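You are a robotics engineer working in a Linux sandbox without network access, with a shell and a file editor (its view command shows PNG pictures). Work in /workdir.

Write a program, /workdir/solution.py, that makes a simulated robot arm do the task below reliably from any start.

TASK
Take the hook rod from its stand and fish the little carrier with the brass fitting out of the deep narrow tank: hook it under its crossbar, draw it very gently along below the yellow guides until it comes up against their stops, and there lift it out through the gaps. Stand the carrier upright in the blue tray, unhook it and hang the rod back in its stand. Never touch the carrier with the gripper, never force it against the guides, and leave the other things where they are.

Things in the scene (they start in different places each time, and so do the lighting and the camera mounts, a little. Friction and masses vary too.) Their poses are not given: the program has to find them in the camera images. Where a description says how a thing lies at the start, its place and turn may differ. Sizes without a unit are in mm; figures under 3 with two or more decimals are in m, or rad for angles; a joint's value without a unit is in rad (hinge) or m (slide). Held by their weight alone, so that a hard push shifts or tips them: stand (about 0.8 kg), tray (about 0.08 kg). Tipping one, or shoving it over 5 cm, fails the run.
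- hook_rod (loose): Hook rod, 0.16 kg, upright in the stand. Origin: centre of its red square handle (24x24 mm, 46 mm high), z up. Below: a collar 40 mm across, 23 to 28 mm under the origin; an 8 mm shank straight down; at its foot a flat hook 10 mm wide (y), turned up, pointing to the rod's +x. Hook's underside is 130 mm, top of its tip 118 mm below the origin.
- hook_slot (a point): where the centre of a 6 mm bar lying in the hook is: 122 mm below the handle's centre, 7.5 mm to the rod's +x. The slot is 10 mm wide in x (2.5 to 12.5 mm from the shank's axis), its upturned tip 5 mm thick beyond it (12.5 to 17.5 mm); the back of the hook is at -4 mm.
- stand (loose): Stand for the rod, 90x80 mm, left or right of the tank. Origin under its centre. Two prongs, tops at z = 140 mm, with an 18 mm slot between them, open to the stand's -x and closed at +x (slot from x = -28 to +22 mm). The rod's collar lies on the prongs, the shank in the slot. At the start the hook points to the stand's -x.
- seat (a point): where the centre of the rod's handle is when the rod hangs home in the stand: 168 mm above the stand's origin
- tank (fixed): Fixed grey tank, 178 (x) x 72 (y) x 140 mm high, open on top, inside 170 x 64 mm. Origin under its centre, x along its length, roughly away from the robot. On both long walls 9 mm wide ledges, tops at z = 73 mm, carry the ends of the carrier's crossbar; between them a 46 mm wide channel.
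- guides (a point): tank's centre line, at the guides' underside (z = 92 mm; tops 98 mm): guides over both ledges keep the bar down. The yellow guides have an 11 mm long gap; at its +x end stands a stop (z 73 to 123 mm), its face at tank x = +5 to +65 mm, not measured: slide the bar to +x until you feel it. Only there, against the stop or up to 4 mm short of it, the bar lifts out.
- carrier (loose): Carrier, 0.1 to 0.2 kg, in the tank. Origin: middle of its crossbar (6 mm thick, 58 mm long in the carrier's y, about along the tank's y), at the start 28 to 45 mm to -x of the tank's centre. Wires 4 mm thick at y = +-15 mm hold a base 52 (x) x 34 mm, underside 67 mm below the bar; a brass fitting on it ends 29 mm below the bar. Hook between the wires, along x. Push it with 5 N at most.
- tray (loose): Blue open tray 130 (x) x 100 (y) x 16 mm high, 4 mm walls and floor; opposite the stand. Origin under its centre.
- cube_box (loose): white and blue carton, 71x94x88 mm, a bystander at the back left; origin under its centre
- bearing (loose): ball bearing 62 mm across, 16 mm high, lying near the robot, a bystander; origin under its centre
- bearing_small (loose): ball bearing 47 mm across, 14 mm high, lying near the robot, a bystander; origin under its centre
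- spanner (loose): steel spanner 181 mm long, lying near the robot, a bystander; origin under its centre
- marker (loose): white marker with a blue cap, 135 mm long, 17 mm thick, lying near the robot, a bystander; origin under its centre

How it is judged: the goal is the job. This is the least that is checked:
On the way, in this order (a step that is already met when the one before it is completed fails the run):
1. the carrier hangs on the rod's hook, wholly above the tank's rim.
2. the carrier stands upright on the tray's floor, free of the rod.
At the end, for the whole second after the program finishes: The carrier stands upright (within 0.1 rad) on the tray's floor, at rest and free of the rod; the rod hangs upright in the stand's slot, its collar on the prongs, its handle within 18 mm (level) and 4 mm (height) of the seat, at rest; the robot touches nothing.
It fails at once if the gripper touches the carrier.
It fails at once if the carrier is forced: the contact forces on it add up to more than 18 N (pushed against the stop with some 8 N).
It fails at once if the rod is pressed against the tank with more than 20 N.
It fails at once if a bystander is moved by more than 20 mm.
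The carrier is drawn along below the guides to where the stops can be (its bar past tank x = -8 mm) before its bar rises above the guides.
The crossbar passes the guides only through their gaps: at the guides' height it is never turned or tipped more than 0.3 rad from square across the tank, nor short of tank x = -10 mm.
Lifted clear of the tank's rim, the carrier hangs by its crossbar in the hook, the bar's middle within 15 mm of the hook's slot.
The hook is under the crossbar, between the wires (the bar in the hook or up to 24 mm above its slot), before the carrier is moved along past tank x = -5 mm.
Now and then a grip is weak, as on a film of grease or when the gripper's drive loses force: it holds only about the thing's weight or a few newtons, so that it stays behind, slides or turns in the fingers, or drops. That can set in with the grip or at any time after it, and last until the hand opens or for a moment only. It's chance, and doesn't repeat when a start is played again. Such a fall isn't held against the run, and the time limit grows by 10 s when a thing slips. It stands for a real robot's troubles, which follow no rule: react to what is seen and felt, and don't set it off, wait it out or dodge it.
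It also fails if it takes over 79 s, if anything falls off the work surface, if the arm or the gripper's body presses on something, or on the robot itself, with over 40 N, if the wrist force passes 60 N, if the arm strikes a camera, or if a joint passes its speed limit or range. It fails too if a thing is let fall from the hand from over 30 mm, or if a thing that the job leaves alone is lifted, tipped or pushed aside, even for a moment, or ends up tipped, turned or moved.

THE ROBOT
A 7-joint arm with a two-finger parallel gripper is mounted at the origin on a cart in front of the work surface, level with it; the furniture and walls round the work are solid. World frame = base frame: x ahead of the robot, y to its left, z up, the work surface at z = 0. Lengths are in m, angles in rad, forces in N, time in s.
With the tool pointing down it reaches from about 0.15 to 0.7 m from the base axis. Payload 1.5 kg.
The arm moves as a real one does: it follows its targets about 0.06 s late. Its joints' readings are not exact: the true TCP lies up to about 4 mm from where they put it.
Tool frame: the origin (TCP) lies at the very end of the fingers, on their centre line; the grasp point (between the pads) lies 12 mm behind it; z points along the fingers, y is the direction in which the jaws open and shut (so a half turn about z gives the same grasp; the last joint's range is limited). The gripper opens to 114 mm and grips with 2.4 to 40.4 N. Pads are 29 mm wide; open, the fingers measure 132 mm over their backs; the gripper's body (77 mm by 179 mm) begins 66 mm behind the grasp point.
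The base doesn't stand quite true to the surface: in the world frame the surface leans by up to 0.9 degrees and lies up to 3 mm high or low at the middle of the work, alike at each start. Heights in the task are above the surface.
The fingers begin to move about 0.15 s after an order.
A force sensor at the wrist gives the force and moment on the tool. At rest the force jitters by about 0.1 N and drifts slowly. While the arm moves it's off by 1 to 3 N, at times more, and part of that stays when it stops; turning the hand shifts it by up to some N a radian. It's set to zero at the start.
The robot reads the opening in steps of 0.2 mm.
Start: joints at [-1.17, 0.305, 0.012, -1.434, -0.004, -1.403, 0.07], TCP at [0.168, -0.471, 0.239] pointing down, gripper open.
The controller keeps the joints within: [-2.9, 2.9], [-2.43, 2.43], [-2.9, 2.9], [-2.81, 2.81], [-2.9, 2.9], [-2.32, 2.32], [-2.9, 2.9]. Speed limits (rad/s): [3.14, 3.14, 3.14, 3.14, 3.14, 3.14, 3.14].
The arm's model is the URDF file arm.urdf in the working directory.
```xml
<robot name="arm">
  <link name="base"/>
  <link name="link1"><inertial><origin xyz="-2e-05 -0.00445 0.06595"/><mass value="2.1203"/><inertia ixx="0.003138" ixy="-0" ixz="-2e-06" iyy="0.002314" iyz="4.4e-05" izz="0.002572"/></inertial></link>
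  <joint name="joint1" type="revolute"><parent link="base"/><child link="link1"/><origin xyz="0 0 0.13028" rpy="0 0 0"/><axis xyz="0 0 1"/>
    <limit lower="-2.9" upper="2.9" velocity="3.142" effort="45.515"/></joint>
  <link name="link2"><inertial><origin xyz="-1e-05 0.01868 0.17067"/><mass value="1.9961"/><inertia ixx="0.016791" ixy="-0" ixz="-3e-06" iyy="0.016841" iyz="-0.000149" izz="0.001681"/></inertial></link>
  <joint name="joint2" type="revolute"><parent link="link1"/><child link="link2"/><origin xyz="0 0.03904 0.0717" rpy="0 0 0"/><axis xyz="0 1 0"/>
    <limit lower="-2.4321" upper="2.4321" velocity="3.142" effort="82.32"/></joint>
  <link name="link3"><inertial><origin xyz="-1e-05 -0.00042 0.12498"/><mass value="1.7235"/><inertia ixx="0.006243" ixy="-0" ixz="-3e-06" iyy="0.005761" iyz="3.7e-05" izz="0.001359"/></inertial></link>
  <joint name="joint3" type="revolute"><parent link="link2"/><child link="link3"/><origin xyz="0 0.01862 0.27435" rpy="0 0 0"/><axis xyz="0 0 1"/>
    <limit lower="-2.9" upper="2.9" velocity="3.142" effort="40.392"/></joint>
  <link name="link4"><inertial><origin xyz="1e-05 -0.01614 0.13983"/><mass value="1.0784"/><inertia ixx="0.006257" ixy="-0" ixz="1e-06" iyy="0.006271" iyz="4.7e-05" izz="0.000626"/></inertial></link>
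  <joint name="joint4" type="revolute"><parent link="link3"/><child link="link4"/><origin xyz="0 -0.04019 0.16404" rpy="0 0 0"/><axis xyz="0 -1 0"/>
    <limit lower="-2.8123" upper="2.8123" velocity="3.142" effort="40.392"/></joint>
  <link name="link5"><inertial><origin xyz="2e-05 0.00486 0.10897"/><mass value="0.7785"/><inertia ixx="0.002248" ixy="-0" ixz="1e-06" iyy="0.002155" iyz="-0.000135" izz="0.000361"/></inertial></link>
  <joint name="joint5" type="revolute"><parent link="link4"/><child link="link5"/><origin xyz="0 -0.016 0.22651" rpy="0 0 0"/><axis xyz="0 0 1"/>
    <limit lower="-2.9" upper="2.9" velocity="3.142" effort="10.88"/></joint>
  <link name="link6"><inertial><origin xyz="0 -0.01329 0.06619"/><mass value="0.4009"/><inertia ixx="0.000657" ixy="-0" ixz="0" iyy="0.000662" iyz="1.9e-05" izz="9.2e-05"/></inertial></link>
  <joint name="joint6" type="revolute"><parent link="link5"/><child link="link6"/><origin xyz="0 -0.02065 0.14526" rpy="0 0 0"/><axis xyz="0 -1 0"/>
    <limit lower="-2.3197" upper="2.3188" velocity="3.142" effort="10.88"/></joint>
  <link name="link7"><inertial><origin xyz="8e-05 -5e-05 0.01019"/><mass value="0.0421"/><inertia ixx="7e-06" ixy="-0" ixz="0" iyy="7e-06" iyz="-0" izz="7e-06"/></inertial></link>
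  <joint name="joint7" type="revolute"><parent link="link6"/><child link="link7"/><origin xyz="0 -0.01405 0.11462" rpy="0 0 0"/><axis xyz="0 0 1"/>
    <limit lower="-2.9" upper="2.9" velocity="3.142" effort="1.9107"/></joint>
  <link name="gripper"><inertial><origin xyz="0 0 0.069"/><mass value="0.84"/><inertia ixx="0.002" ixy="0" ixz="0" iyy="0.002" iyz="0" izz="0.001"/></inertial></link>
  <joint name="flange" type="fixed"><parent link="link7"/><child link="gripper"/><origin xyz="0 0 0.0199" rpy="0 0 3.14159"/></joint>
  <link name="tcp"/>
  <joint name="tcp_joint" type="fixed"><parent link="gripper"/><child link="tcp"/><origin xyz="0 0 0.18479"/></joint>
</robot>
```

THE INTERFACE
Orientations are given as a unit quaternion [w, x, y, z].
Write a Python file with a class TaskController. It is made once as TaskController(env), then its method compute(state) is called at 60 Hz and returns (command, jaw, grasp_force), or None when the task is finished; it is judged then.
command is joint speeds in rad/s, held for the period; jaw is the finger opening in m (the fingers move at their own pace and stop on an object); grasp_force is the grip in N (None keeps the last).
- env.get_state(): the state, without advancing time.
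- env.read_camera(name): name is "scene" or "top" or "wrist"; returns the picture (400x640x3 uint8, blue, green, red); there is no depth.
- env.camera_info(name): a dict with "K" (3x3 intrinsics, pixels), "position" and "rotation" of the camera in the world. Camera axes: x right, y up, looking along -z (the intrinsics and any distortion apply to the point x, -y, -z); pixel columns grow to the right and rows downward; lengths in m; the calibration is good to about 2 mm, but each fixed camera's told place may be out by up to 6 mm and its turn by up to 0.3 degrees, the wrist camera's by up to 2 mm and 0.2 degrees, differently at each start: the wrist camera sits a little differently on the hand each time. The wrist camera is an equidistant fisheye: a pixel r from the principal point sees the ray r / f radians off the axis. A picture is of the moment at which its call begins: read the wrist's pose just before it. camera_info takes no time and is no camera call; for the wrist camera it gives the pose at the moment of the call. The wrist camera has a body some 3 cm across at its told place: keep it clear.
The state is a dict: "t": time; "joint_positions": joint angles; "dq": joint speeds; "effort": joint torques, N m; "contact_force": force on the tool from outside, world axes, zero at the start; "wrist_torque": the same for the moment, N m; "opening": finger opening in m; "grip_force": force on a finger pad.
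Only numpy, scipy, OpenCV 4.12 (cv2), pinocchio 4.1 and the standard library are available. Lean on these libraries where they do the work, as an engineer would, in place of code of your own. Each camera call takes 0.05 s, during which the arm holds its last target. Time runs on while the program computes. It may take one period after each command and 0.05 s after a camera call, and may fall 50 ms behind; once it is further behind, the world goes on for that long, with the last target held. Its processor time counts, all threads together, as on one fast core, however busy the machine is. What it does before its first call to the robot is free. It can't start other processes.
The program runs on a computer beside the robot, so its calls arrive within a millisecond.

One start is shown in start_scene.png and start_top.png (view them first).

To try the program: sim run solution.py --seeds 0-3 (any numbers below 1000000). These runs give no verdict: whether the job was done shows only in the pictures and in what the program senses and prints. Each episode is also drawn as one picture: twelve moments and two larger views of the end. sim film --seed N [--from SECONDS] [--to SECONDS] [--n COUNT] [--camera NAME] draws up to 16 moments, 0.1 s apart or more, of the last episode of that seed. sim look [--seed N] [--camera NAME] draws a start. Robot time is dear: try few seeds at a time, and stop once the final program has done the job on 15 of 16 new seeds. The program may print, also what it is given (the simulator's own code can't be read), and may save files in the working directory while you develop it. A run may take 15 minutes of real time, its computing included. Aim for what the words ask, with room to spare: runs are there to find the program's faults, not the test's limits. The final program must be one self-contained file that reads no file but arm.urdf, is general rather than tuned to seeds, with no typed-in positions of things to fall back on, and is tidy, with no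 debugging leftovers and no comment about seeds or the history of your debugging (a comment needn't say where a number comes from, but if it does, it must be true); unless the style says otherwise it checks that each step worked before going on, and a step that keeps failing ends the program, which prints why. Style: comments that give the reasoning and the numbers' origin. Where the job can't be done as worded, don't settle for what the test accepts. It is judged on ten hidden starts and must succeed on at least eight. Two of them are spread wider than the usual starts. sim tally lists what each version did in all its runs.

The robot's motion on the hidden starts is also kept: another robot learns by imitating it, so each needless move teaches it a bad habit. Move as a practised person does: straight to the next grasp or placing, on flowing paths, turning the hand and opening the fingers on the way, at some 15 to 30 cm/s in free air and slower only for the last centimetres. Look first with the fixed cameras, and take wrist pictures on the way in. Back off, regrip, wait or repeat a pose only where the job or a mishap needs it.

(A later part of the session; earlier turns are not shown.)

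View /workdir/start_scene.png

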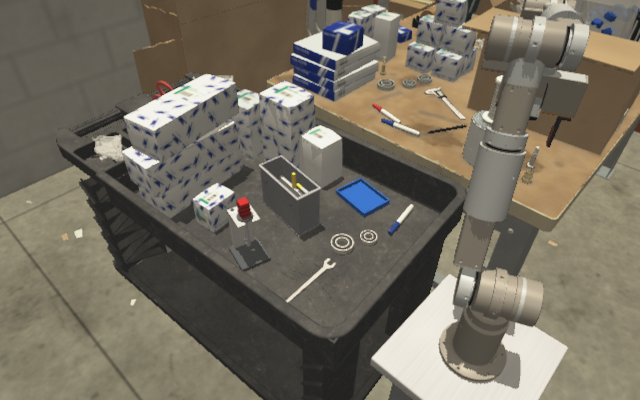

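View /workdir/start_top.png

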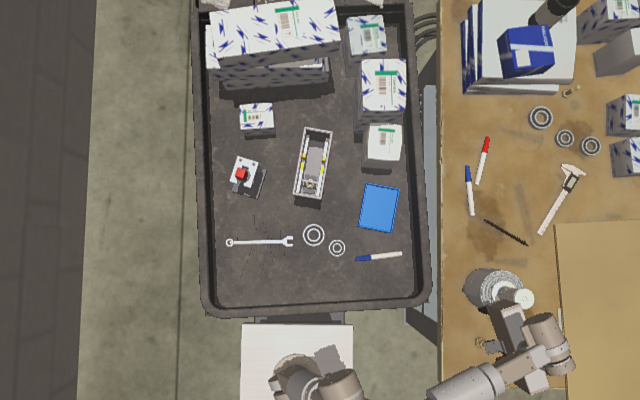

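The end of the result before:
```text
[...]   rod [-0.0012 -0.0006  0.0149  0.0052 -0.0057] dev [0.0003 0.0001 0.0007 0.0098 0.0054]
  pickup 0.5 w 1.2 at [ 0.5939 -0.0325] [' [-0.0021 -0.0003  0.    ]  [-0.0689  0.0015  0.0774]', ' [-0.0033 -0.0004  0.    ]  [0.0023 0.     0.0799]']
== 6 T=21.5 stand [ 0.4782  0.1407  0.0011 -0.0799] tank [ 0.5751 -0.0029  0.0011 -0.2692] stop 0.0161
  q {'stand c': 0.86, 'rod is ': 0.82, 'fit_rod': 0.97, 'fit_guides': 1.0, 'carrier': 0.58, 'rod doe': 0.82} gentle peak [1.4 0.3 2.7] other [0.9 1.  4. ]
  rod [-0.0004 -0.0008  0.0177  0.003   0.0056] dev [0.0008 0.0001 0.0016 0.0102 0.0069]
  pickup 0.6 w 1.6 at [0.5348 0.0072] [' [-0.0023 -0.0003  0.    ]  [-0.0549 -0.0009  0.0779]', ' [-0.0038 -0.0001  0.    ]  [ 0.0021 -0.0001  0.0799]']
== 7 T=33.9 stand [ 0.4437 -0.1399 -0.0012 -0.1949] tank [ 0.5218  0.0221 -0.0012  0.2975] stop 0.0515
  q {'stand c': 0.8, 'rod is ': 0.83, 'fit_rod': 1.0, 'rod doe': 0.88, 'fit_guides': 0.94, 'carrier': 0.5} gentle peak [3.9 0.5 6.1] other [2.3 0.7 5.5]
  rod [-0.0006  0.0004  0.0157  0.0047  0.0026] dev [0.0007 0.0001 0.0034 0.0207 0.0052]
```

```bash
cd /workdir; python3 show.py s7 | head -30; cp t.png t7.png; cp w.png w7.png; python3 show.py s4 | head -24
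```

View /workdir/t.png

View /workdir/t7.png

View /workdir/w7.png

```text
2.27 stand c [ 0.4427 -0.1408 -0.1842] 0.98
2.27 rod is  [ 0.443  -0.1418 -0.2484] 0.83
3.45 fit_rod [-0.0006  0.0004  0.0157  0.0047  0.0026] 1.0
3.87 fit_rod [-0.0007  0.0004  0.0157  0.0104  0.0035] 1.0
5.57 fit_rod [-0.0012  0.0004  0.0126  0.0247  0.0029] 1.0
5.97 fit_rod [-0.0013  0.0004  0.0123  0.0244  0.0028] 1.0
7.60 fit_rod [-0.0011  0.0004  0.0129  0.0254  0.0022] 1.0
7.60 stand c [ 0.4436 -0.1398 -0.1944] 0.8
9.83 rod doe [ 0.4427 -0.1402 -0.2034] 0.9
11.05 fit_rod [-0.0007  0.0004  0.0159  0.0063  0.0031] 1.0
11.47 fit_rod [-0.0007  0.0004  0.0159  0.0116  0.0042] 1.0
13.17 fit_rod [-0.0005  0.0003  0.0164  0.0148  0.0078] 1.0
13.17 fit_guides [0.5207 0.0227 0.0037 0.3017 0.0507] 1.0
13.17 carrier [0.4787 0.0099 0.2407] 0.92
13.85 fit_rod [-0.0007  0.0004  0.016   0.0117  0.002 ] 1.0
13.85 fit_guides [0.5211 0.0228 0.003  0.3026 0.0507] 1.0
13.85 carrier [0.4792 0.0101 0.2442] 0.75
15.75 fit_rod [-0.0007  0.0003  0.0161  0.0119  0.0039] 1.0
15.75 carrier [0.4806 0.0103 0.2562] 0.65
15.75 hanging [-0.0018 -0.0005  0.    ] slot in tank [-0.0883  0.0007  0.0784]
18.97 fit_rod [-0.0007  0.0004  0.0159  0.0159 -0.0006] 1.0
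18.97 carrier [0.5565 0.0333 0.2949] 0.5
19.37 fit_rod [-0.0008  0.0004  0.0158  0.0159 -0.0004] 1.0
23.43 fit_rod [-0.0004  0.0003  0.0168  0.0115 -0.0007] 1.0
23.43 stand c [ 0.4437 -0.1399 -0.1949] 0.8
25.68 rod doe [ 0.4418 -0.1398 -0.2074] 0.88
26.90 fit_rod [-0.0006  0.0004  0.016   0.0084  0.0015] 1.0
27.32 fit_rod [-0.0006  0.0004  0.0162  0.0164  0.0042] 1.0
29.13 fit_rod [-0.0006  0.0004  0.0159  0.0119  0.0029] 1.0
29.13 fit_guides [0.5209 0.0223 0.0032 0.3027 0.0515] 1.0
3.08 stand c [ 0.5672  0.0579 -0.2873] 1.0
3.08 rod is  [ 0.5687  0.059  -0.3009] 0.67
4.26 fit_rod [-0.0014 -0.0002  0.0143  0.0067  0.0009] 1.0
4.67 fit_rod [-0.0015 -0.0002  0.0141  0.0111  0.0013] 1.0
6.51 fit_rod [-0.0014 -0.0002  0.0143  0.0117  0.0037] 1.0
6.51 fit_guides [ 0.6329 -0.0821  0.0013  0.2901  0.0588] 1.0
6.51 carrier [ 0.6032 -0.0898  0.2695] 0.92
7.19 fit_rod [-0.0014 -0.0002  0.0143  0.0126  0.0049] 1.0
7.19 fit_guides [ 0.633  -0.0822  0.      0.2873  0.0595] 0.94
7.19 carrier [ 0.6035 -0.0899  0.2767] 0.94
9.09 fit_rod [-0.0014 -0.0002  0.0144  0.0119  0.003 ] 1.0
9.09 carrier [ 0.6052 -0.09    0.2557] 0.77
9.09 hanging [-0.0016 -0.0008  0.    ] slot in tank [-0.0836  0.0013  0.0771]
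12.14 fit_rod [-0.0014 -0.0002  0.0141  0.0121  0.0008] 0.98
12.14 carrier [ 0.6878 -0.0673  0.2878] 0.23
12.54 fit_rod [-0.0014 -0.0002  0.0142  0.0133  0.0015] 0.98
16.57 fit_rod [-0.0015 -0.0002  0.0141  0.0119  0.0047] 1.0
16.57 stand c [ 0.5677  0.0581 -0.2887] 1.0
18.82 rod doe [ 0.5657  0.0581 -0.2899] 0.93
20.04 fit_rod [-0.0007 -0.0002  0.0161  0.0066  0.0006] 1.0
20.46 fit_rod [-0.0007 -0.0002  0.0161  0.0121 -0.0015] 1.0
22.32 fit_rod [-0.0007 -0.0002  0.0161  0.0127  0.0004] 1.0
22.32 fit_guides [ 0.6334 -0.0823  0.0013  0.2887  0.059 ] 1.0
22.32 carrier [ 0.6884 -0.0668  0.277 ] 0.69
```

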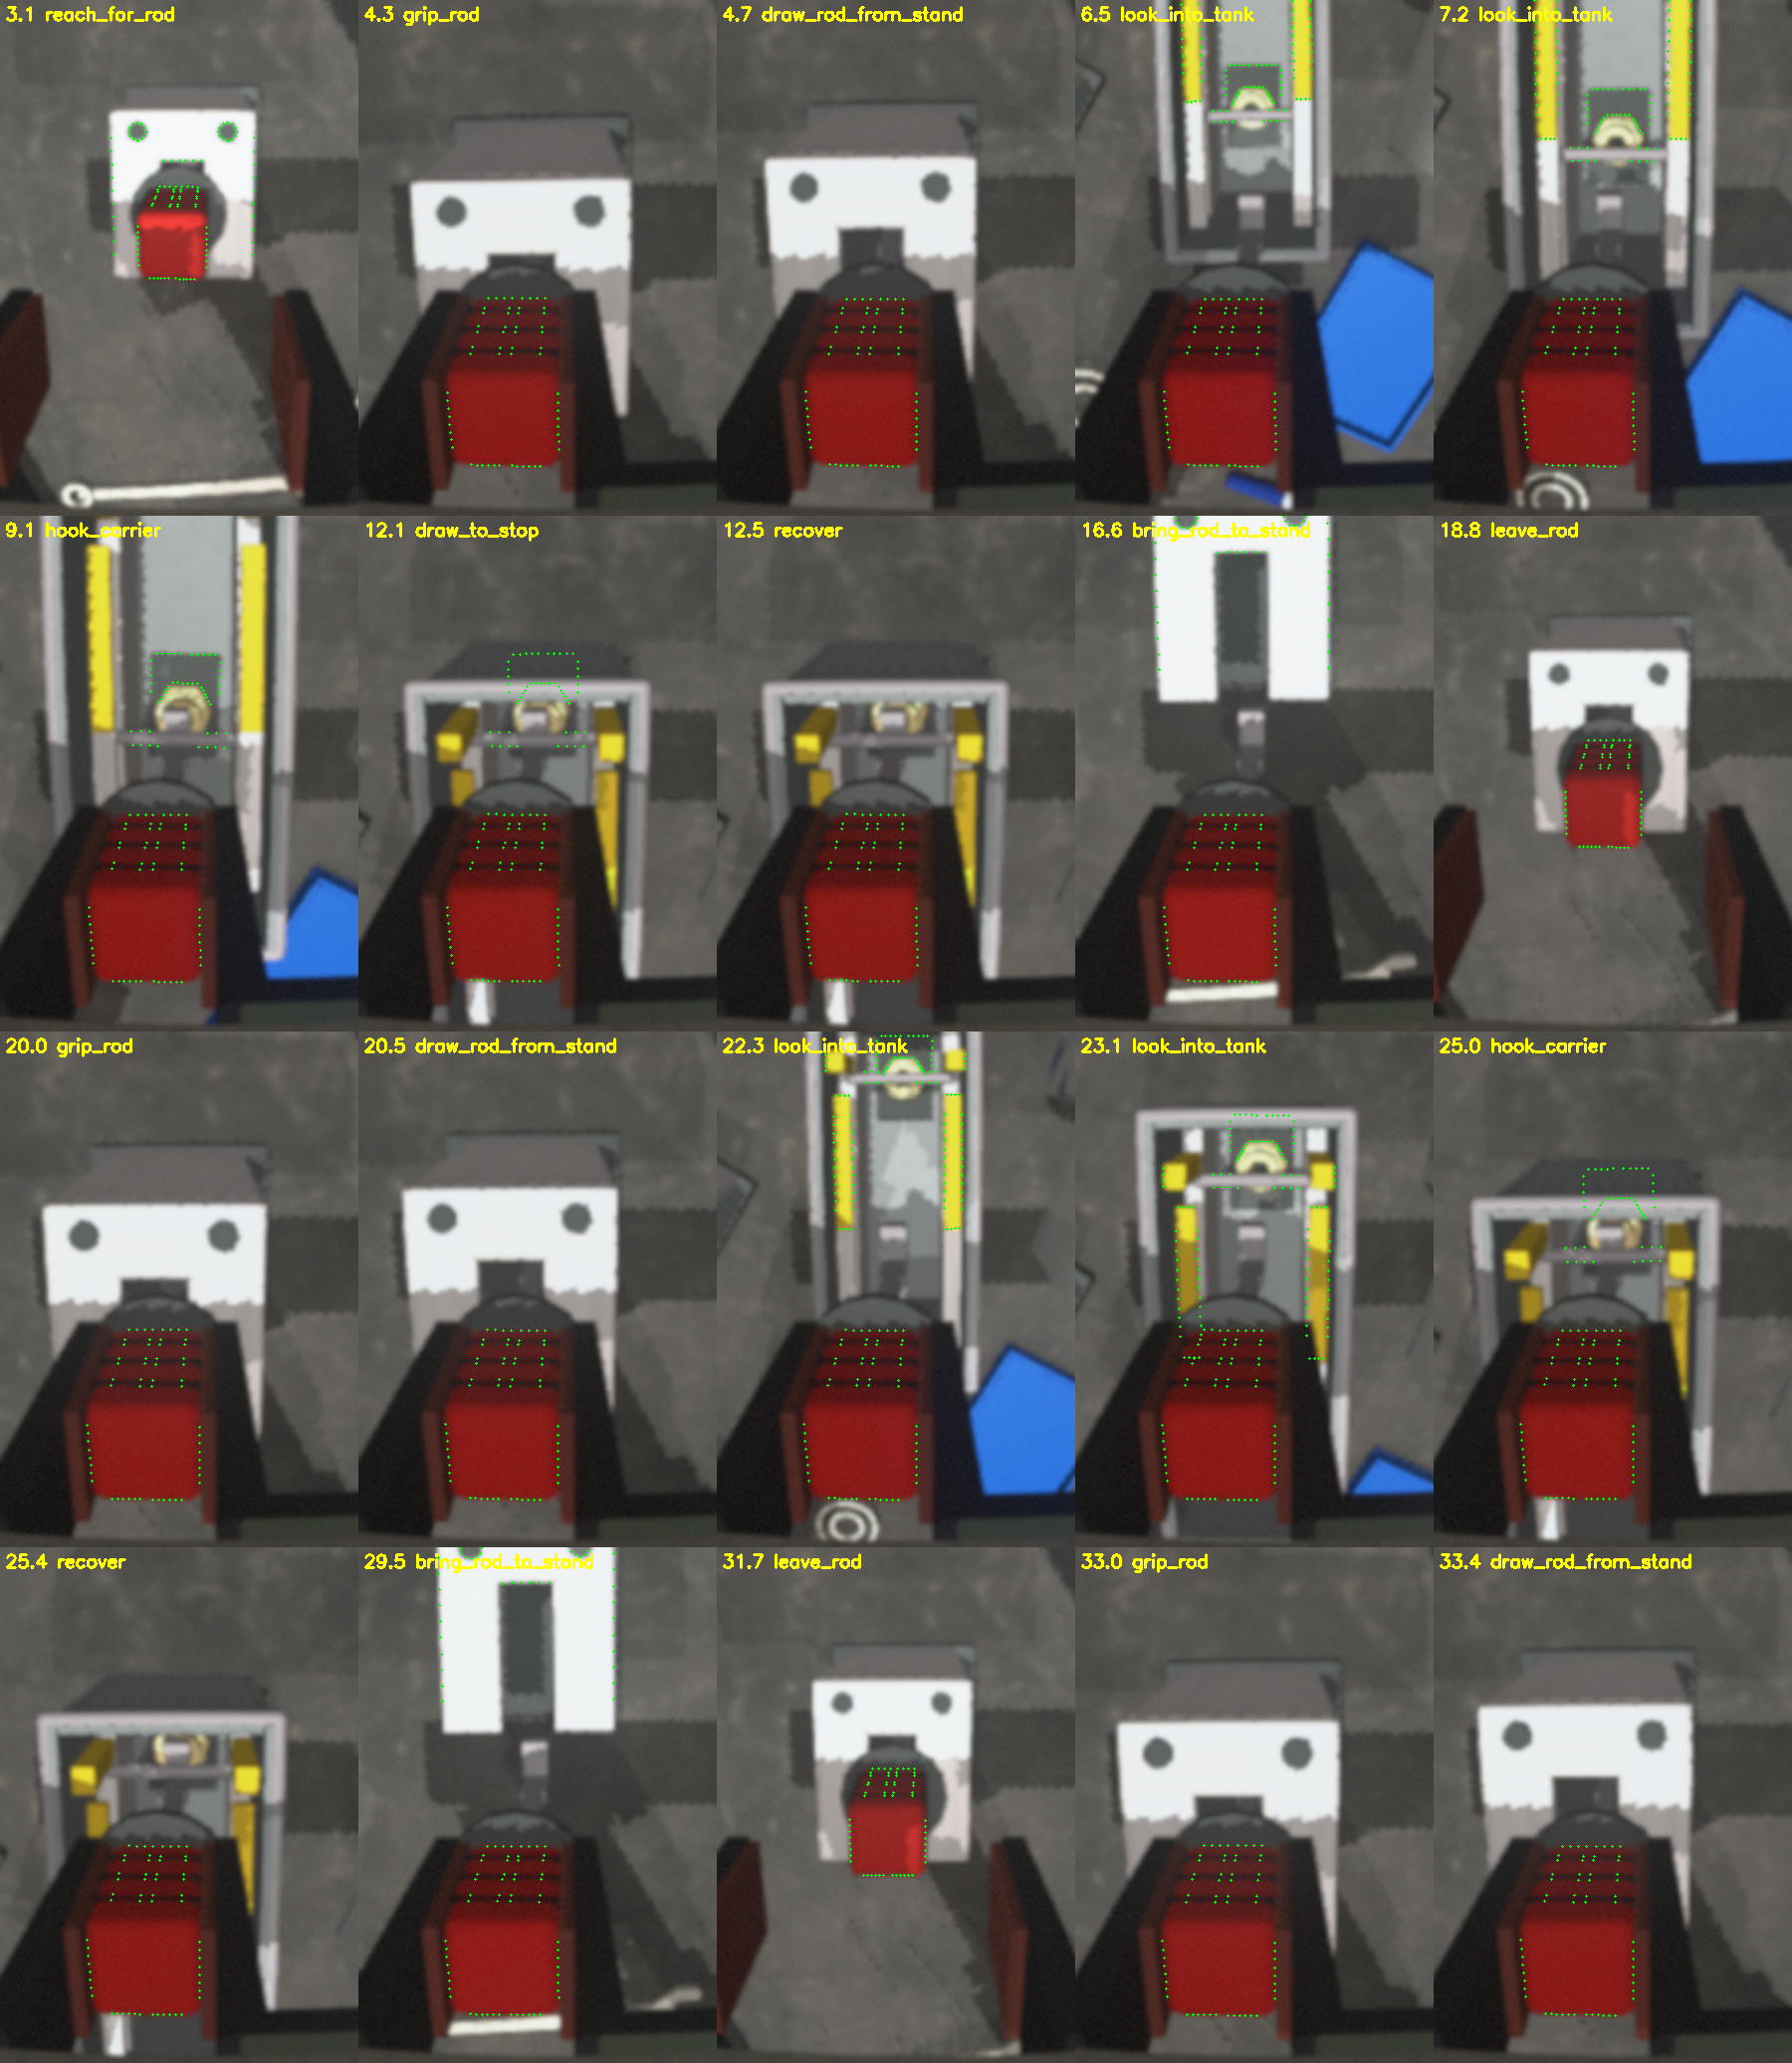

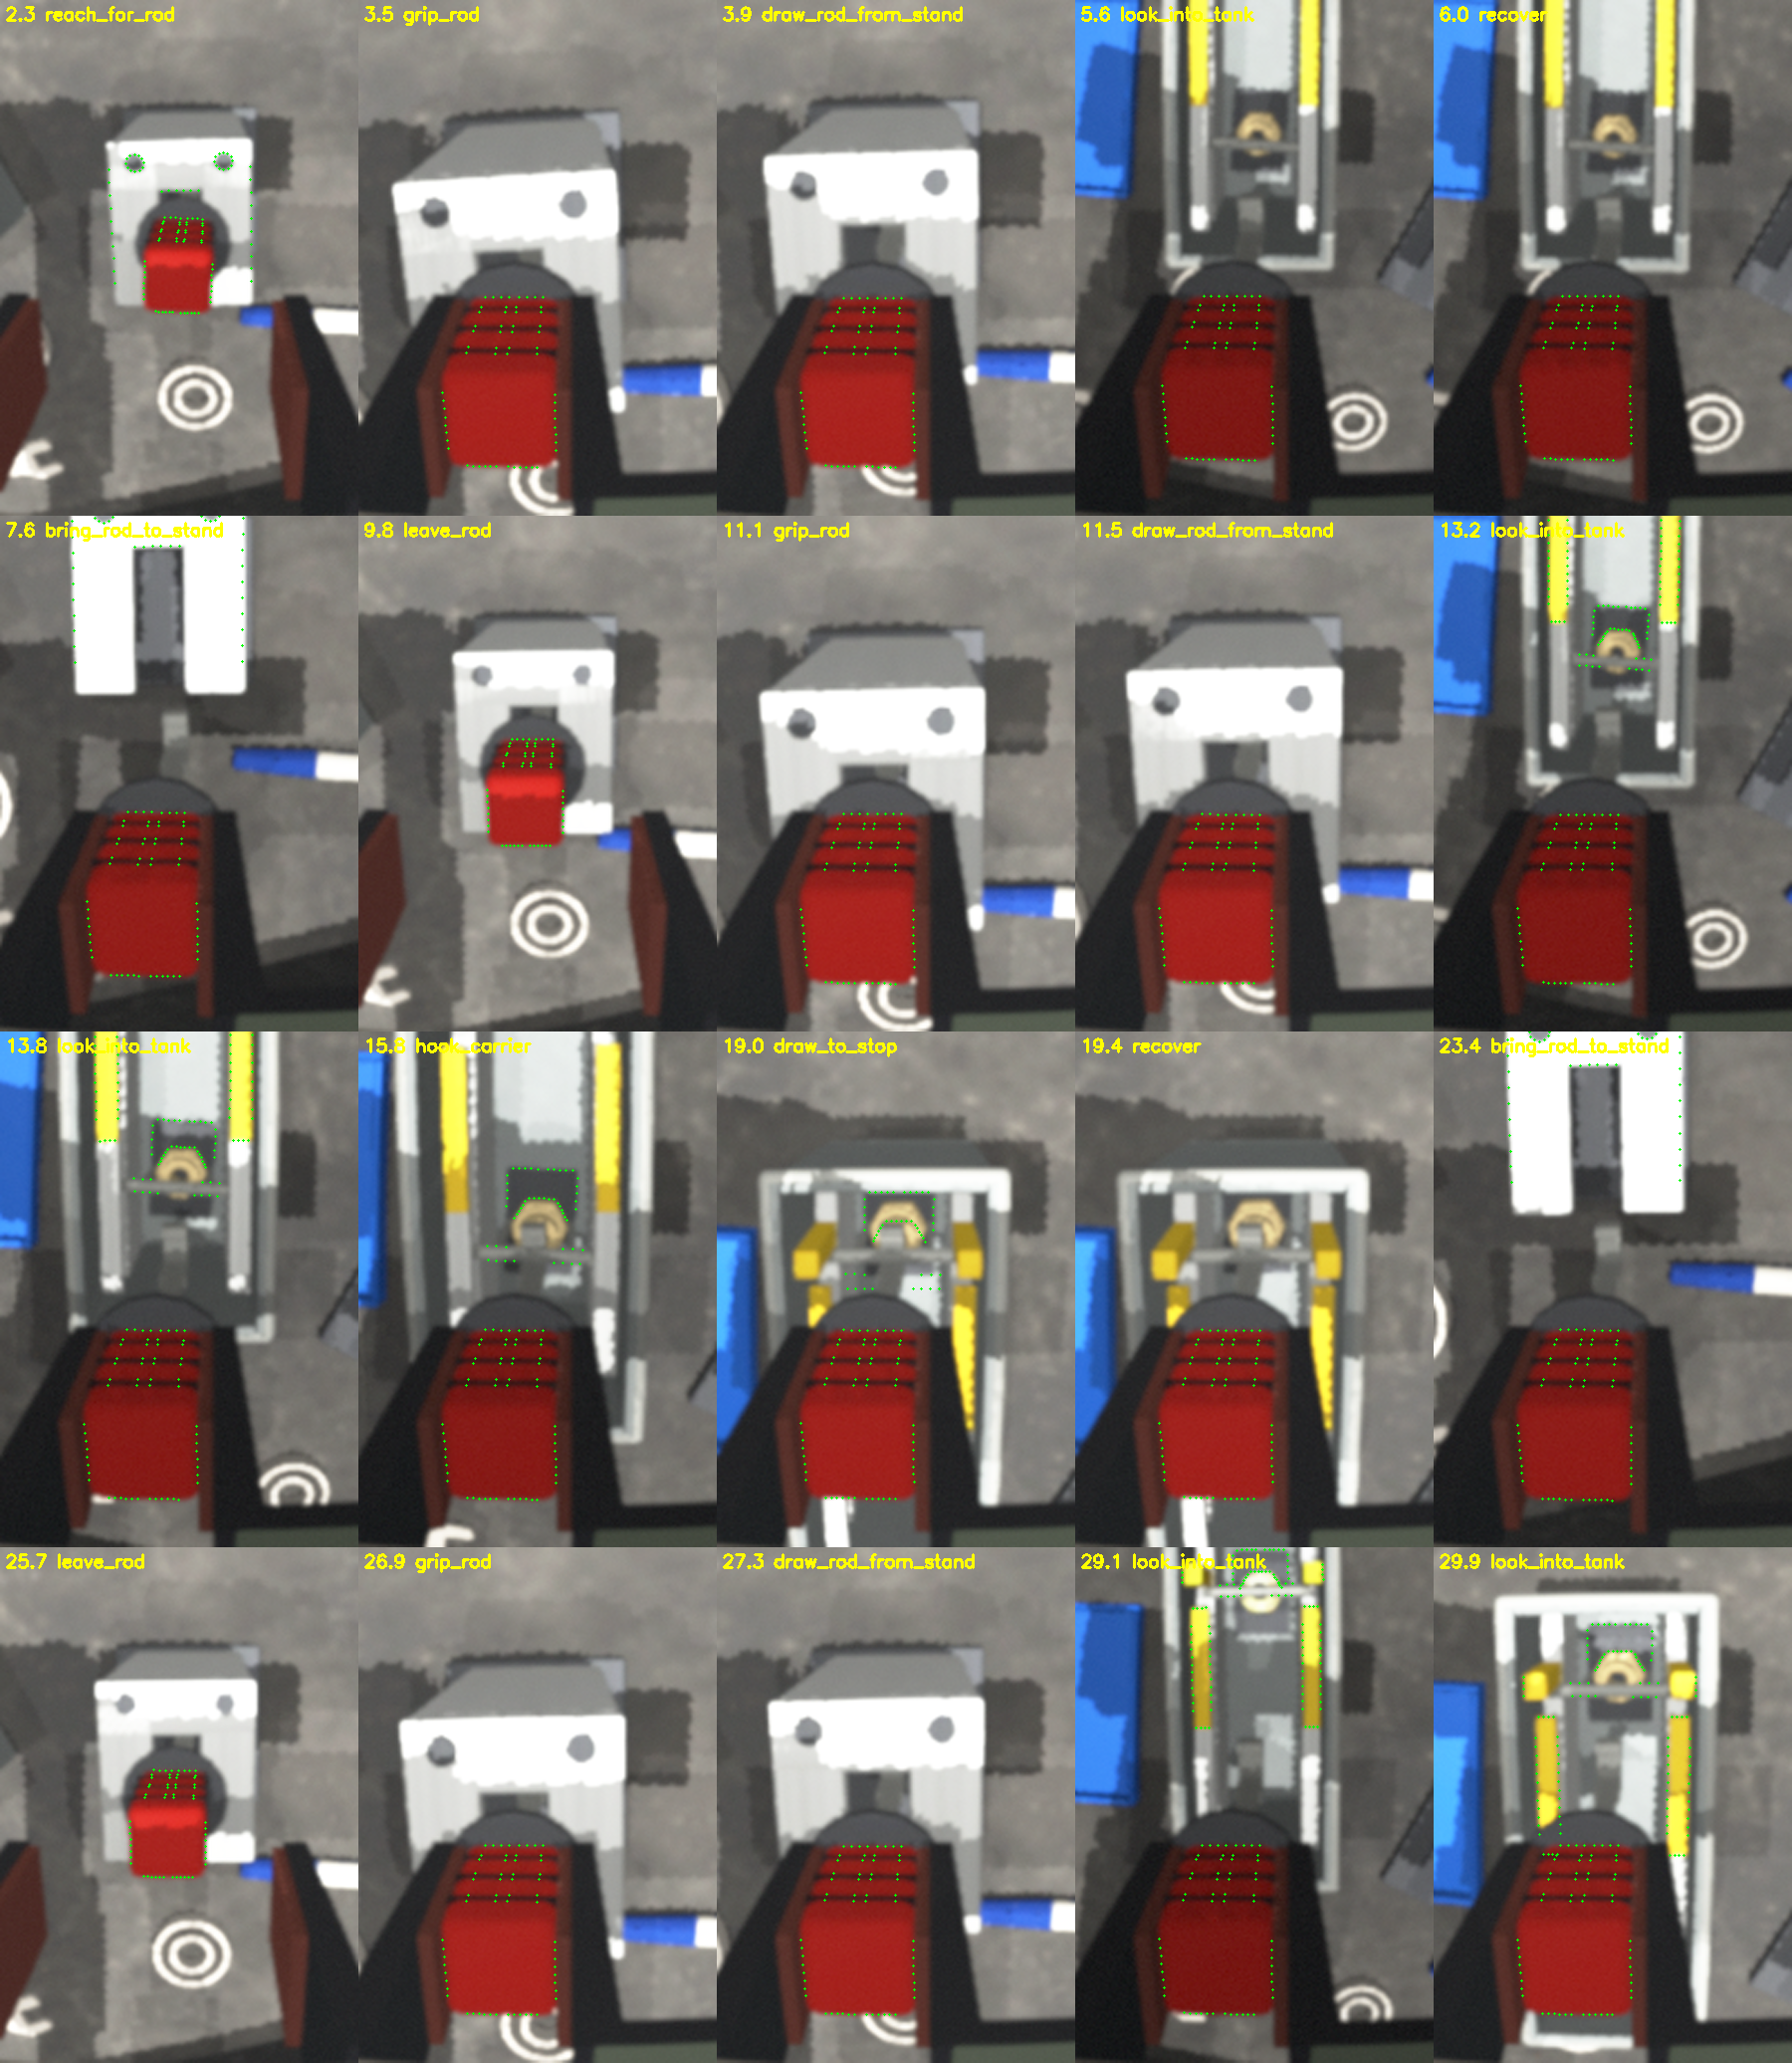

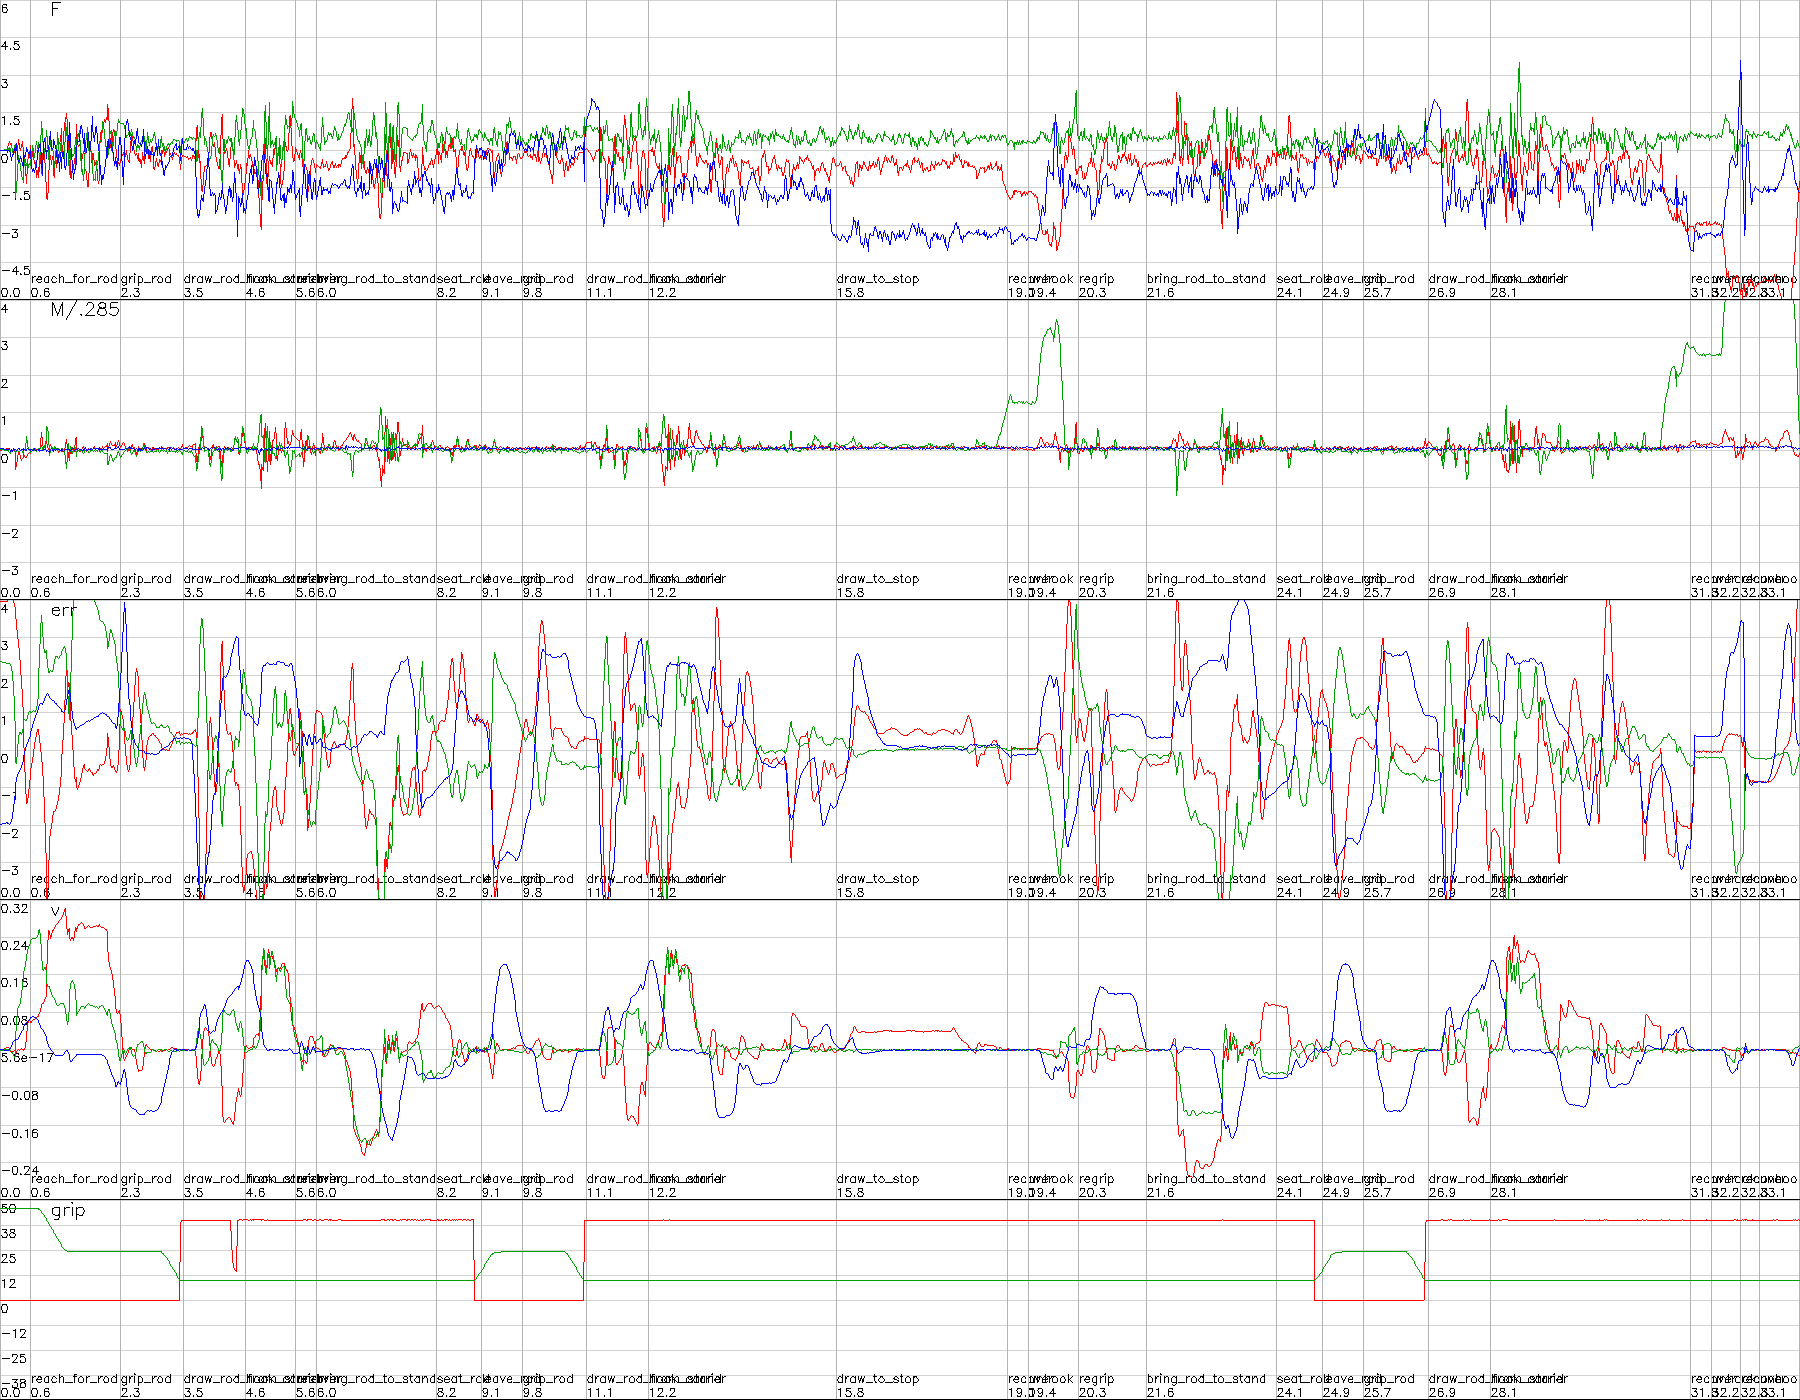

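```bash
cd /workdir; python3 - <<'E'
s=open('solution.py').read()
def rep(a,b):
    global s
    assert s.count(a)==1,(s.count(a),a)
    s=s.replace(a,b)
def between(a,b,new):
    global s
    i=s.index(a);j=s.index(b,i) if b else len(s)
    s=s[:i]+new+s[j:]
rep("0.0, 0.0, -0.007]","0.0, 0.0, -0.008]")
rep("""        self.carrier = "tank"  #""","""        self.handle = None  # its frame when last seen in the stand
        self.dipped = False  # whether the grip force has sagged since the rod was last seen
        self.weak = False  # whether the grip needs renewing
        self.carrier = "tank"  #""")
rep("""        self.gentle = False  # whether""","""        self.unloaded = 0.0  # the upward force with only the rod in the hand
        self.gentle = False  # whether""")
between("    def check_grip","    # Moves.",'''    def check_grip(self, view, hand):
        """A small slip can be allowed for if it came with a sag in the grip force that is over."""
        slipped = self.rod_has_slipped(view, hand)
        passing = self.dipped and self.rod[2] > 0.005 and abs(self.rod[3]) < 0.06
        self.dipped = False
        if self.state["grip_force"] < GRIP_FORCE / 2 or (slipped and not passing):
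            self.weak = True
            raise Mishap("the grip on the rod is weak")

    def bar_from_slot(self, view, hand):
        """How far ahead of the hook's slot a hanging carrier is seen to be."""
        slot = np.r_[self.slot(hand), self.arm.goal[5]]
        bar = locate(view, CARRIER, slot, (-0.012, 0.012), (-0.008, 0.008), "the carrier is not on the hook")
        return local(slot, bar[:3])[0]

    def check_carrying(self, view, hand):
        """The carrier must be felt (it weighs 1 N or more) or seen on the hook."""
        if self.unloaded - np.median(self.wrenches, 0)[2] < 0.7:
            self.bar_from_slot(view, hand)

''')
between("        if self.rod is not None and self.state[\"opening\"] < 0.018","    def wait",'''        if self.rod is not None:
            self.dipped |= self.state["grip_force"] < GRIP_FORCE / 2
            if self.state["opening"] < 0.018:
                self.rod = None
                self.abort("the rod has dropped out of the fingers")
        # The carrier may be pushed with 5 N, and its 2 N of weight come and go. In fast moves
        # the sensor alone is off by some 3 N.
        limits = [3.5, 3.5, 5.0] if self.gentle else [8.0, 8.0, 12.0]
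        if np.any(np.abs(self.felt()) > limits):
            self.abort("something is in the way")

    def abort(self, reason):
        """Stop where the arm really is, which takes the load off whatever it has met."""
        self.arm.hold(self.state["joint_positions"])
        raise Mishap(reason)

''')
rep("        self.rod = rod\n        # The seated","        self.rod, self.dipped, self.weak = rod, False, False\n        # The seated")
rep("        self.gentle, self.bar = True, (x - 0.01, self.stop)\n","        self.unloaded, self.gentle, self.bar = self.free[2], True, (x - 0.01, self.stop)\n")
between("        # Going 3 mm too far","    def creep",'''        # Going 3 mm too far lets the shank meet the bar, which puts the bar over the slot.
        x = min(x + 0.003, self.stop - BAR_RADIUS)
        yield from self.slot_to(frame_at(self.tank, x, y, BAR_Z + UNDER_BAR), 0.05, 0.25)
        yield from self.wait(0.05)
        yield from self.slot_to(frame_at(self.tank, x, y, DRAW_Z), 0.05, 0.25)
        yield from self.wait(0.25)
        view, hand = self.look()
        self.check_grip(view, hand)
        # Farther along, on a second try, the tank's end wall hides the carrier; feeling the stop in
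        # the right place is the check then. A bar lying on the tip is 7.5 mm ahead of the slot.
        if x < 0.035 and self.bar_from_slot(view, hand) > 0.004:
            raise Mishap("the bar does not lie in the hook's slot")

''')
rep("BAR_Z = 0.076  # 3 mm radius on the 73 mm ledges\n","BAR_RADIUS = 0.003\nBAR_Z = 0.073 + BAR_RADIUS  # on the ledges\n")
rep("self.stop - 0.008, 0, DRAW_Z), 0.04, 0.3)\n        self.zero_wrench()\n","contact - 0.004, 0, DRAW_Z), 0.04, 0.3)\n        self.zero_wrench()\n")
rep('''5 mm short of where the stop was seen, then feel for it."""\n''','''4 mm short of where the stop was seen, then feel for it."""\n        contact = self.stop - BAR_RADIUS\n''')
rep("        self.check_hooked(view, hand, 0.007)\n","")
rep("[0] < self.stop - 0.008:","[0] < contact - 0.003:")
rep("rise = self.arm.add_leg(self.arm.goal + [0, 0, 0.028, 0, 0, 0], 0.035, 0.25)","height = 0.108 - local(self.tank, self.slot())[2]  # the bar 7 mm above the guides\n        rise = self.arm.add_leg(self.arm.goal + [0, 0, height, 0, 0, 0], 0.035, 0.25)")
rep('raise Mishap("the bar is caught','self.abort("the bar is caught')
rep('''            raise Mishap("the rod slid down''','''            self.weak = True
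            raise Mishap("the rod slid down''')
rep("self.check_hooked(view, hand, 0.015)","self.check_carrying(view, hand)")
between("        self.rod_has_slipped(*self.look())\n        yield from self.unhook(self.tray","    def in_tank",'''        self.rod_has_slipped(*self.look())
        self.zero_wrench()
        self.gentle = True
        yield from self.unhook(frame_at(self.tray, z=TRAY_BAR_Z), 0.024)
        self.gentle = False
        yield from self.slot_to(frame_at(self.tray, -0.028, 0, ENTRY_Z), 0.13, 0.3)
        yield from self.wait(0.1)
        view, hand = self.look()
        self.rod_has_slipped(view, hand)
        # Tipped over or still on the hook, the carrier would not match its model here.
        locate(view, CARRIER, frame_at(self.tray, z=TRAY_BAR_Z), (-0.015, 0.015), (-0.012, 0.012),
               "the carrier does not stand in the tray")
        self.carrier = "tray"

    def unhook(self, bar, back):
        """Sink until the bar, at rest in this frame, is out of the slot; draw the hook back from under it."""
        yield from self.slot_to(frame_at(bar, z=UNDER_BAR), 0.06, 0.3)
        yield from self.wait(0.1)
        yield from self.slot_to(frame_at(bar, -back, 0, UNDER_BAR), 0.06, 0.25)
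        yield from self.wait(0.1)

''')
between("    def recover",None,'''    def recover(self):
        """Come to rest, see how things stand, get back to a known state and carry on."""
        self.gentle = False
        yield from self.settle()
        for _ in self.wrenches.copy():  # until the sensor has been read at rest
            yield
        if self.rod is None:
            self.jaw = JAW_OPEN
            yield from self.wait(0.3)
            yield from self.hand_to(np.r_[self.arm.goal[:2], 0.265], self.arm.goal[5], 0.2)
        else:
            view, hand = self.look()
            self.weak |= self.rod_has_slipped(view, hand)
            if self.carrier == "hook":
                self.relocate_carrier(view, hand)
            if self.carrier == "tank":
                yield from self.back_out()
                if self.weak:
                    yield from self.regrip()
        yield from self.remaining_steps()

    def relocate_carrier(self, view, hand):
        """A carrier that is not on the hook has been set down, or else was left in the tank."""
        try:
            self.check_carrying(view, hand)
        except Mishap:
            self.carrier = "tray" if self.slot()[2] < 0.12 and not self.in_tank() else "tank"

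    def back_out(self):
        """If the hook is in the tank, leave the carrier on its ledges and bring the hook up."""
        if not self.in_tank():
            return
        self.zero_wrench()
        self.gentle = True
        x, y, z = local(self.tank, self.slot())
        if z < 0.11 and x > self.bar[0] - 0.005:
            x = min(x, self.stop - BAR_RADIUS - 0.001)
            back = min(0.024, x + 0.069)  # the hook's back stays 4 mm off the end wall
            yield from self.unhook(frame_at(self.tank, x, y, BAR_Z), back)
            x -= back
        yield from self.slot_to(frame_at(self.tank, x, y, OVER_RIM), 0.12)
        yield from self.wait(0.2)
        self.gentle = False

    def regrip(self):
        """Hang the rod up and take it afresh; a weak grip may last until the hand opens."""
        x, y, z = local(self.stand, self.slot())
        if np.hypot(x, y) > 0.025 or z > 0.12:
            yield from self.bring_rod_to_stand()
        yield from self.seat_rod()
        yield from self.leave_rod()
        yield from self.grip_rod()
        yield from self.draw_rod_from_stand()
''')
open('solution.py','w').write(s)
s=open('mkdev.py').read()
a=s.index("    def check_hooked");b=s.index("    def compute")
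s=s[:a]+"""    def bar_from_slot(s,view,hand):
        r=_TC.bar_from_slot(s,view,hand);note('hanging',round(r*1e3,1));return r
"""+s[b:]
open('mkdev.py','w').write(s)
E
cat >> summ.py <<'E'
    if 'lift_through_gaps' in mk:
        i=np.searchsorted(t,mk['lift_through_gaps']);print('  felt',(local(W['tank'],S[i])-[W['stop']-.003,0,0])*1e3,end=' ')
        k=np.flatnonzero((t>t[i])&(t<t[i]+1));print('push in gap',(-E[k[::10],0]).round(1))
    g=np.array([l[0]['grip_force'] for l in log]);held=np.array([l[2] is not None for l in log]);k=np.flatnonzero(held&(g<35))
    if len(k):print('  GRIP LOW',t[k[0]].round(2),t[k[-1]].round(2),g[k][:12].round(1))
E
bash runs.sh 7-12; python3 summ.py 7 8 9 10 11 12
```

```text
seed 7: ran (22.56 s, 0.06 s of it while the program computed)
  peaks (forces smoothed over 0.04 s; joint_speed as a share of its limit): {'wrist_N': 4.56, 'joint_speed': 0.25}
  printed:
    r67128
seed 8: ran (22.97 s, 0.07 s of it while the program computed)
  peaks (forces smoothed over 0.04 s; joint_speed as a share of its limit): {'wrist_N': 4.28, 'joint_speed': 0.26}
  printed:
    r96225
seed 9: ran (23.31 s, 0.07 s of it while the program computed)
  peaks (forces smoothed over 0.04 s; joint_speed as a share of its limit): {'wrist_N': 4.61, 'joint_speed': 0.32}
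  printed:
    r89663
seed 10: ran (23.09 s, 0.06 s of it while the program computed)
  peaks (forces smoothed over 0.04 s; joint_speed as a share of its limit): {'wrist_N': 4.4, 'joint_speed': 0.26}
  printed:
    r51683
seed 11: ran (23.58 s, 0.07 s of it while the program computed)
  peaks (forces smoothed over 0.04 s; joint_speed as a share of its limit): {'wrist_N': 4.55, 'joint_speed': 0.37}
  printed:
    r29439
seed 12: ran (22.57 s, 0.07 s of it while the program computed)
  peaks (forces smoothed over 0.04 s; joint_speed as a share of its limit): {'wrist_N': 4.27, 'joint_speed': 0.3}
  printed:
    r93196
seed 7 drawn, picture: /workdir/pics/film_25_7.png
seed 8 drawn, picture: /workdir/pics/film_25_8.png
seed 9 drawn, picture: /workdir/pics/film_25_9.png
seed 10 drawn, picture: /workdir/pics/film_25_10.png
seed 11 drawn, picture: /workdir/pics/film_25_11.png
seed 12 drawn, picture: /workdir/pics/film_25_12.png
6 run
== 7 T=21.1 stand [ 0.4437 -0.1398 -0.0003 -0.194 ] tank [ 0.5211  0.0228 -0.0003  0.3025] stop 0.0506
  q {'stand c': 0.8, 'rod is ': 0.87, 'fit_rod': 0.98, 'fit_guides': 0.99, 'carrier': 0.79, 'rod doe': 0.92} gentle peak [1.5 0.2 2.3] other [0.8 1.  3.9]
  rod [-0.0006  0.0004  0.0164  0.0054  0.0056] dev [0.0004 0.0001 0.0011 0.008  0.0087]
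  pickup 0.7 w 1.5 at [0.4817 0.0113] [' -1.7']
  felt [ 2.4479  0.0472 79.9071] push in gap [1.2 1.4 0.7 0.8 0.7 0.6]
== 8 T=21.5 stand [ 0.5266  0.1398  0.0002 -0.0365] tank [ 0.5841 -0.0431  0.0002 -0.0754] stop 0.0279
  q {'stand c': 0.8, 'rod is ': 0.8, 'fit_rod': 0.98, 'fit_guides': 1.0, 'carrier': 0.88, 'rod doe': 0.9} gentle peak [1.5 0.2 2.3] other [0.8 0.9 4. ]
  rod [-0.0006  0.0007  0.0168  0.0018 -0.0014] dev [0.0003 0.0001 0.0008 0.0054 0.0047]
  pickup 0.1 w 1.1 at [ 0.5459 -0.0401] [' -2.1']
  felt [ 1.9601 -0.1675 79.9303] push in gap [1.2 1.4 0.7 0.7 0.7 0.5]
== 9 T=21.9 stand [ 0.4424 -0.2426  0.0006  0.1948] tank [ 0.5223 -0.0534  0.0006 -0.1046] stop 0.0462
  q {'stand c': 0.96, 'rod is ': 0.87, 'fit_rod': 0.97, 'fit_guides': 1.0, 'carrier': 0.77, 'rod doe': 0.85} gentle peak [1.6 0.2 2.5] other [0.6 0.8 4.4]
  rod [-0.0013 -0.001   0.0172  0.0034  0.0023] dev [0.0003 0.0001 0.0007 0.0072 0.0087]
  pickup 0.6 w 1.2 at [ 0.4923 -0.0484] [' -1.5']
  felt [ 1.5837 -0.0683 79.8765] push in gap [1.3 1.5 0.7 0.8 0.7 0.5]
== 10 T=21.6 stand [ 0.4985  0.1028 -0.0007 -0.2472] tank [ 0.5606 -0.0356 -0.0007 -0.2082] stop 0.0484
  q {'stand c': 0.68, 'rod is ': 0.83, 'fit_rod': 1.0, 'fit_guides': 0.99, 'carrier': 0.85, 'rod doe': 0.88} gentle peak [1.6 0.4 2.6] other [0.8 1.  4.2]
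  rod [-0.0006  0.001   0.0159  0.0029  0.0039] dev [0.0006 0.0002 0.0017 0.0074 0.007 ]
  pickup 0.3 w 1.4 at [ 0.5324 -0.0301] [' -1.6']
  felt [ 1.8786 -0.0247 79.9106] push in gap [1.2 1.5 0.8 0.8 0.8 0.5]
== 11 T=22.1 stand [ 0.4217  0.1228 -0.0007 -0.3258] tank [ 0.4972 -0.0682 -0.0007  0.1059] stop 0.0342
  q {'stand c': 0.64, 'rod is ': 0.72, 'fit_rod': 1.0, 'fit_guides': 0.93, 'carrier': 0.79, 'rod doe': 0.93} gentle peak [1.4 0.4 2.5] other [0.7 0.8 4.2]
  rod [-0.0012 -0.0006  0.016   0.0042  0.0022] dev [0.0004 0.0002 0.001  0.0043 0.0087]
  pickup 0.2 w 1.4 at [ 0.4573 -0.0719] [' -1.7']
  felt [ 1.9527 -0.0959 79.8954] push in gap [1.2 1.4 0.7 0.8 0.8 0.6]
== 12 T=21.1 stand [0.4266 0.1399 0.0012 0.1265] tank [ 0.481  -0.0571  0.0012 -0.1264] stop 0.0176
  q {'stand c': 0.7, 'rod is ': 0.78, 'fit_rod': 1.0, 'fit_guides': 1.0, 'carrier': 0.63, 'rod doe': 0.87} gentle peak [1.6 0.3 2.4] other [0.8 0.9 4.2]
  rod [-0.0003 -0.      0.0178  0.0029 -0.0048] dev [0.0004 0.0001 0.001  0.0076 0.0036]
  pickup 0.2 w 1.0 at [ 0.4455 -0.0521] [' -1.9']
  felt [ 1.6644 -0.1087 79.8576] push in gap [1.2 1.5 0.9 0.9 0.7 0.5]
```

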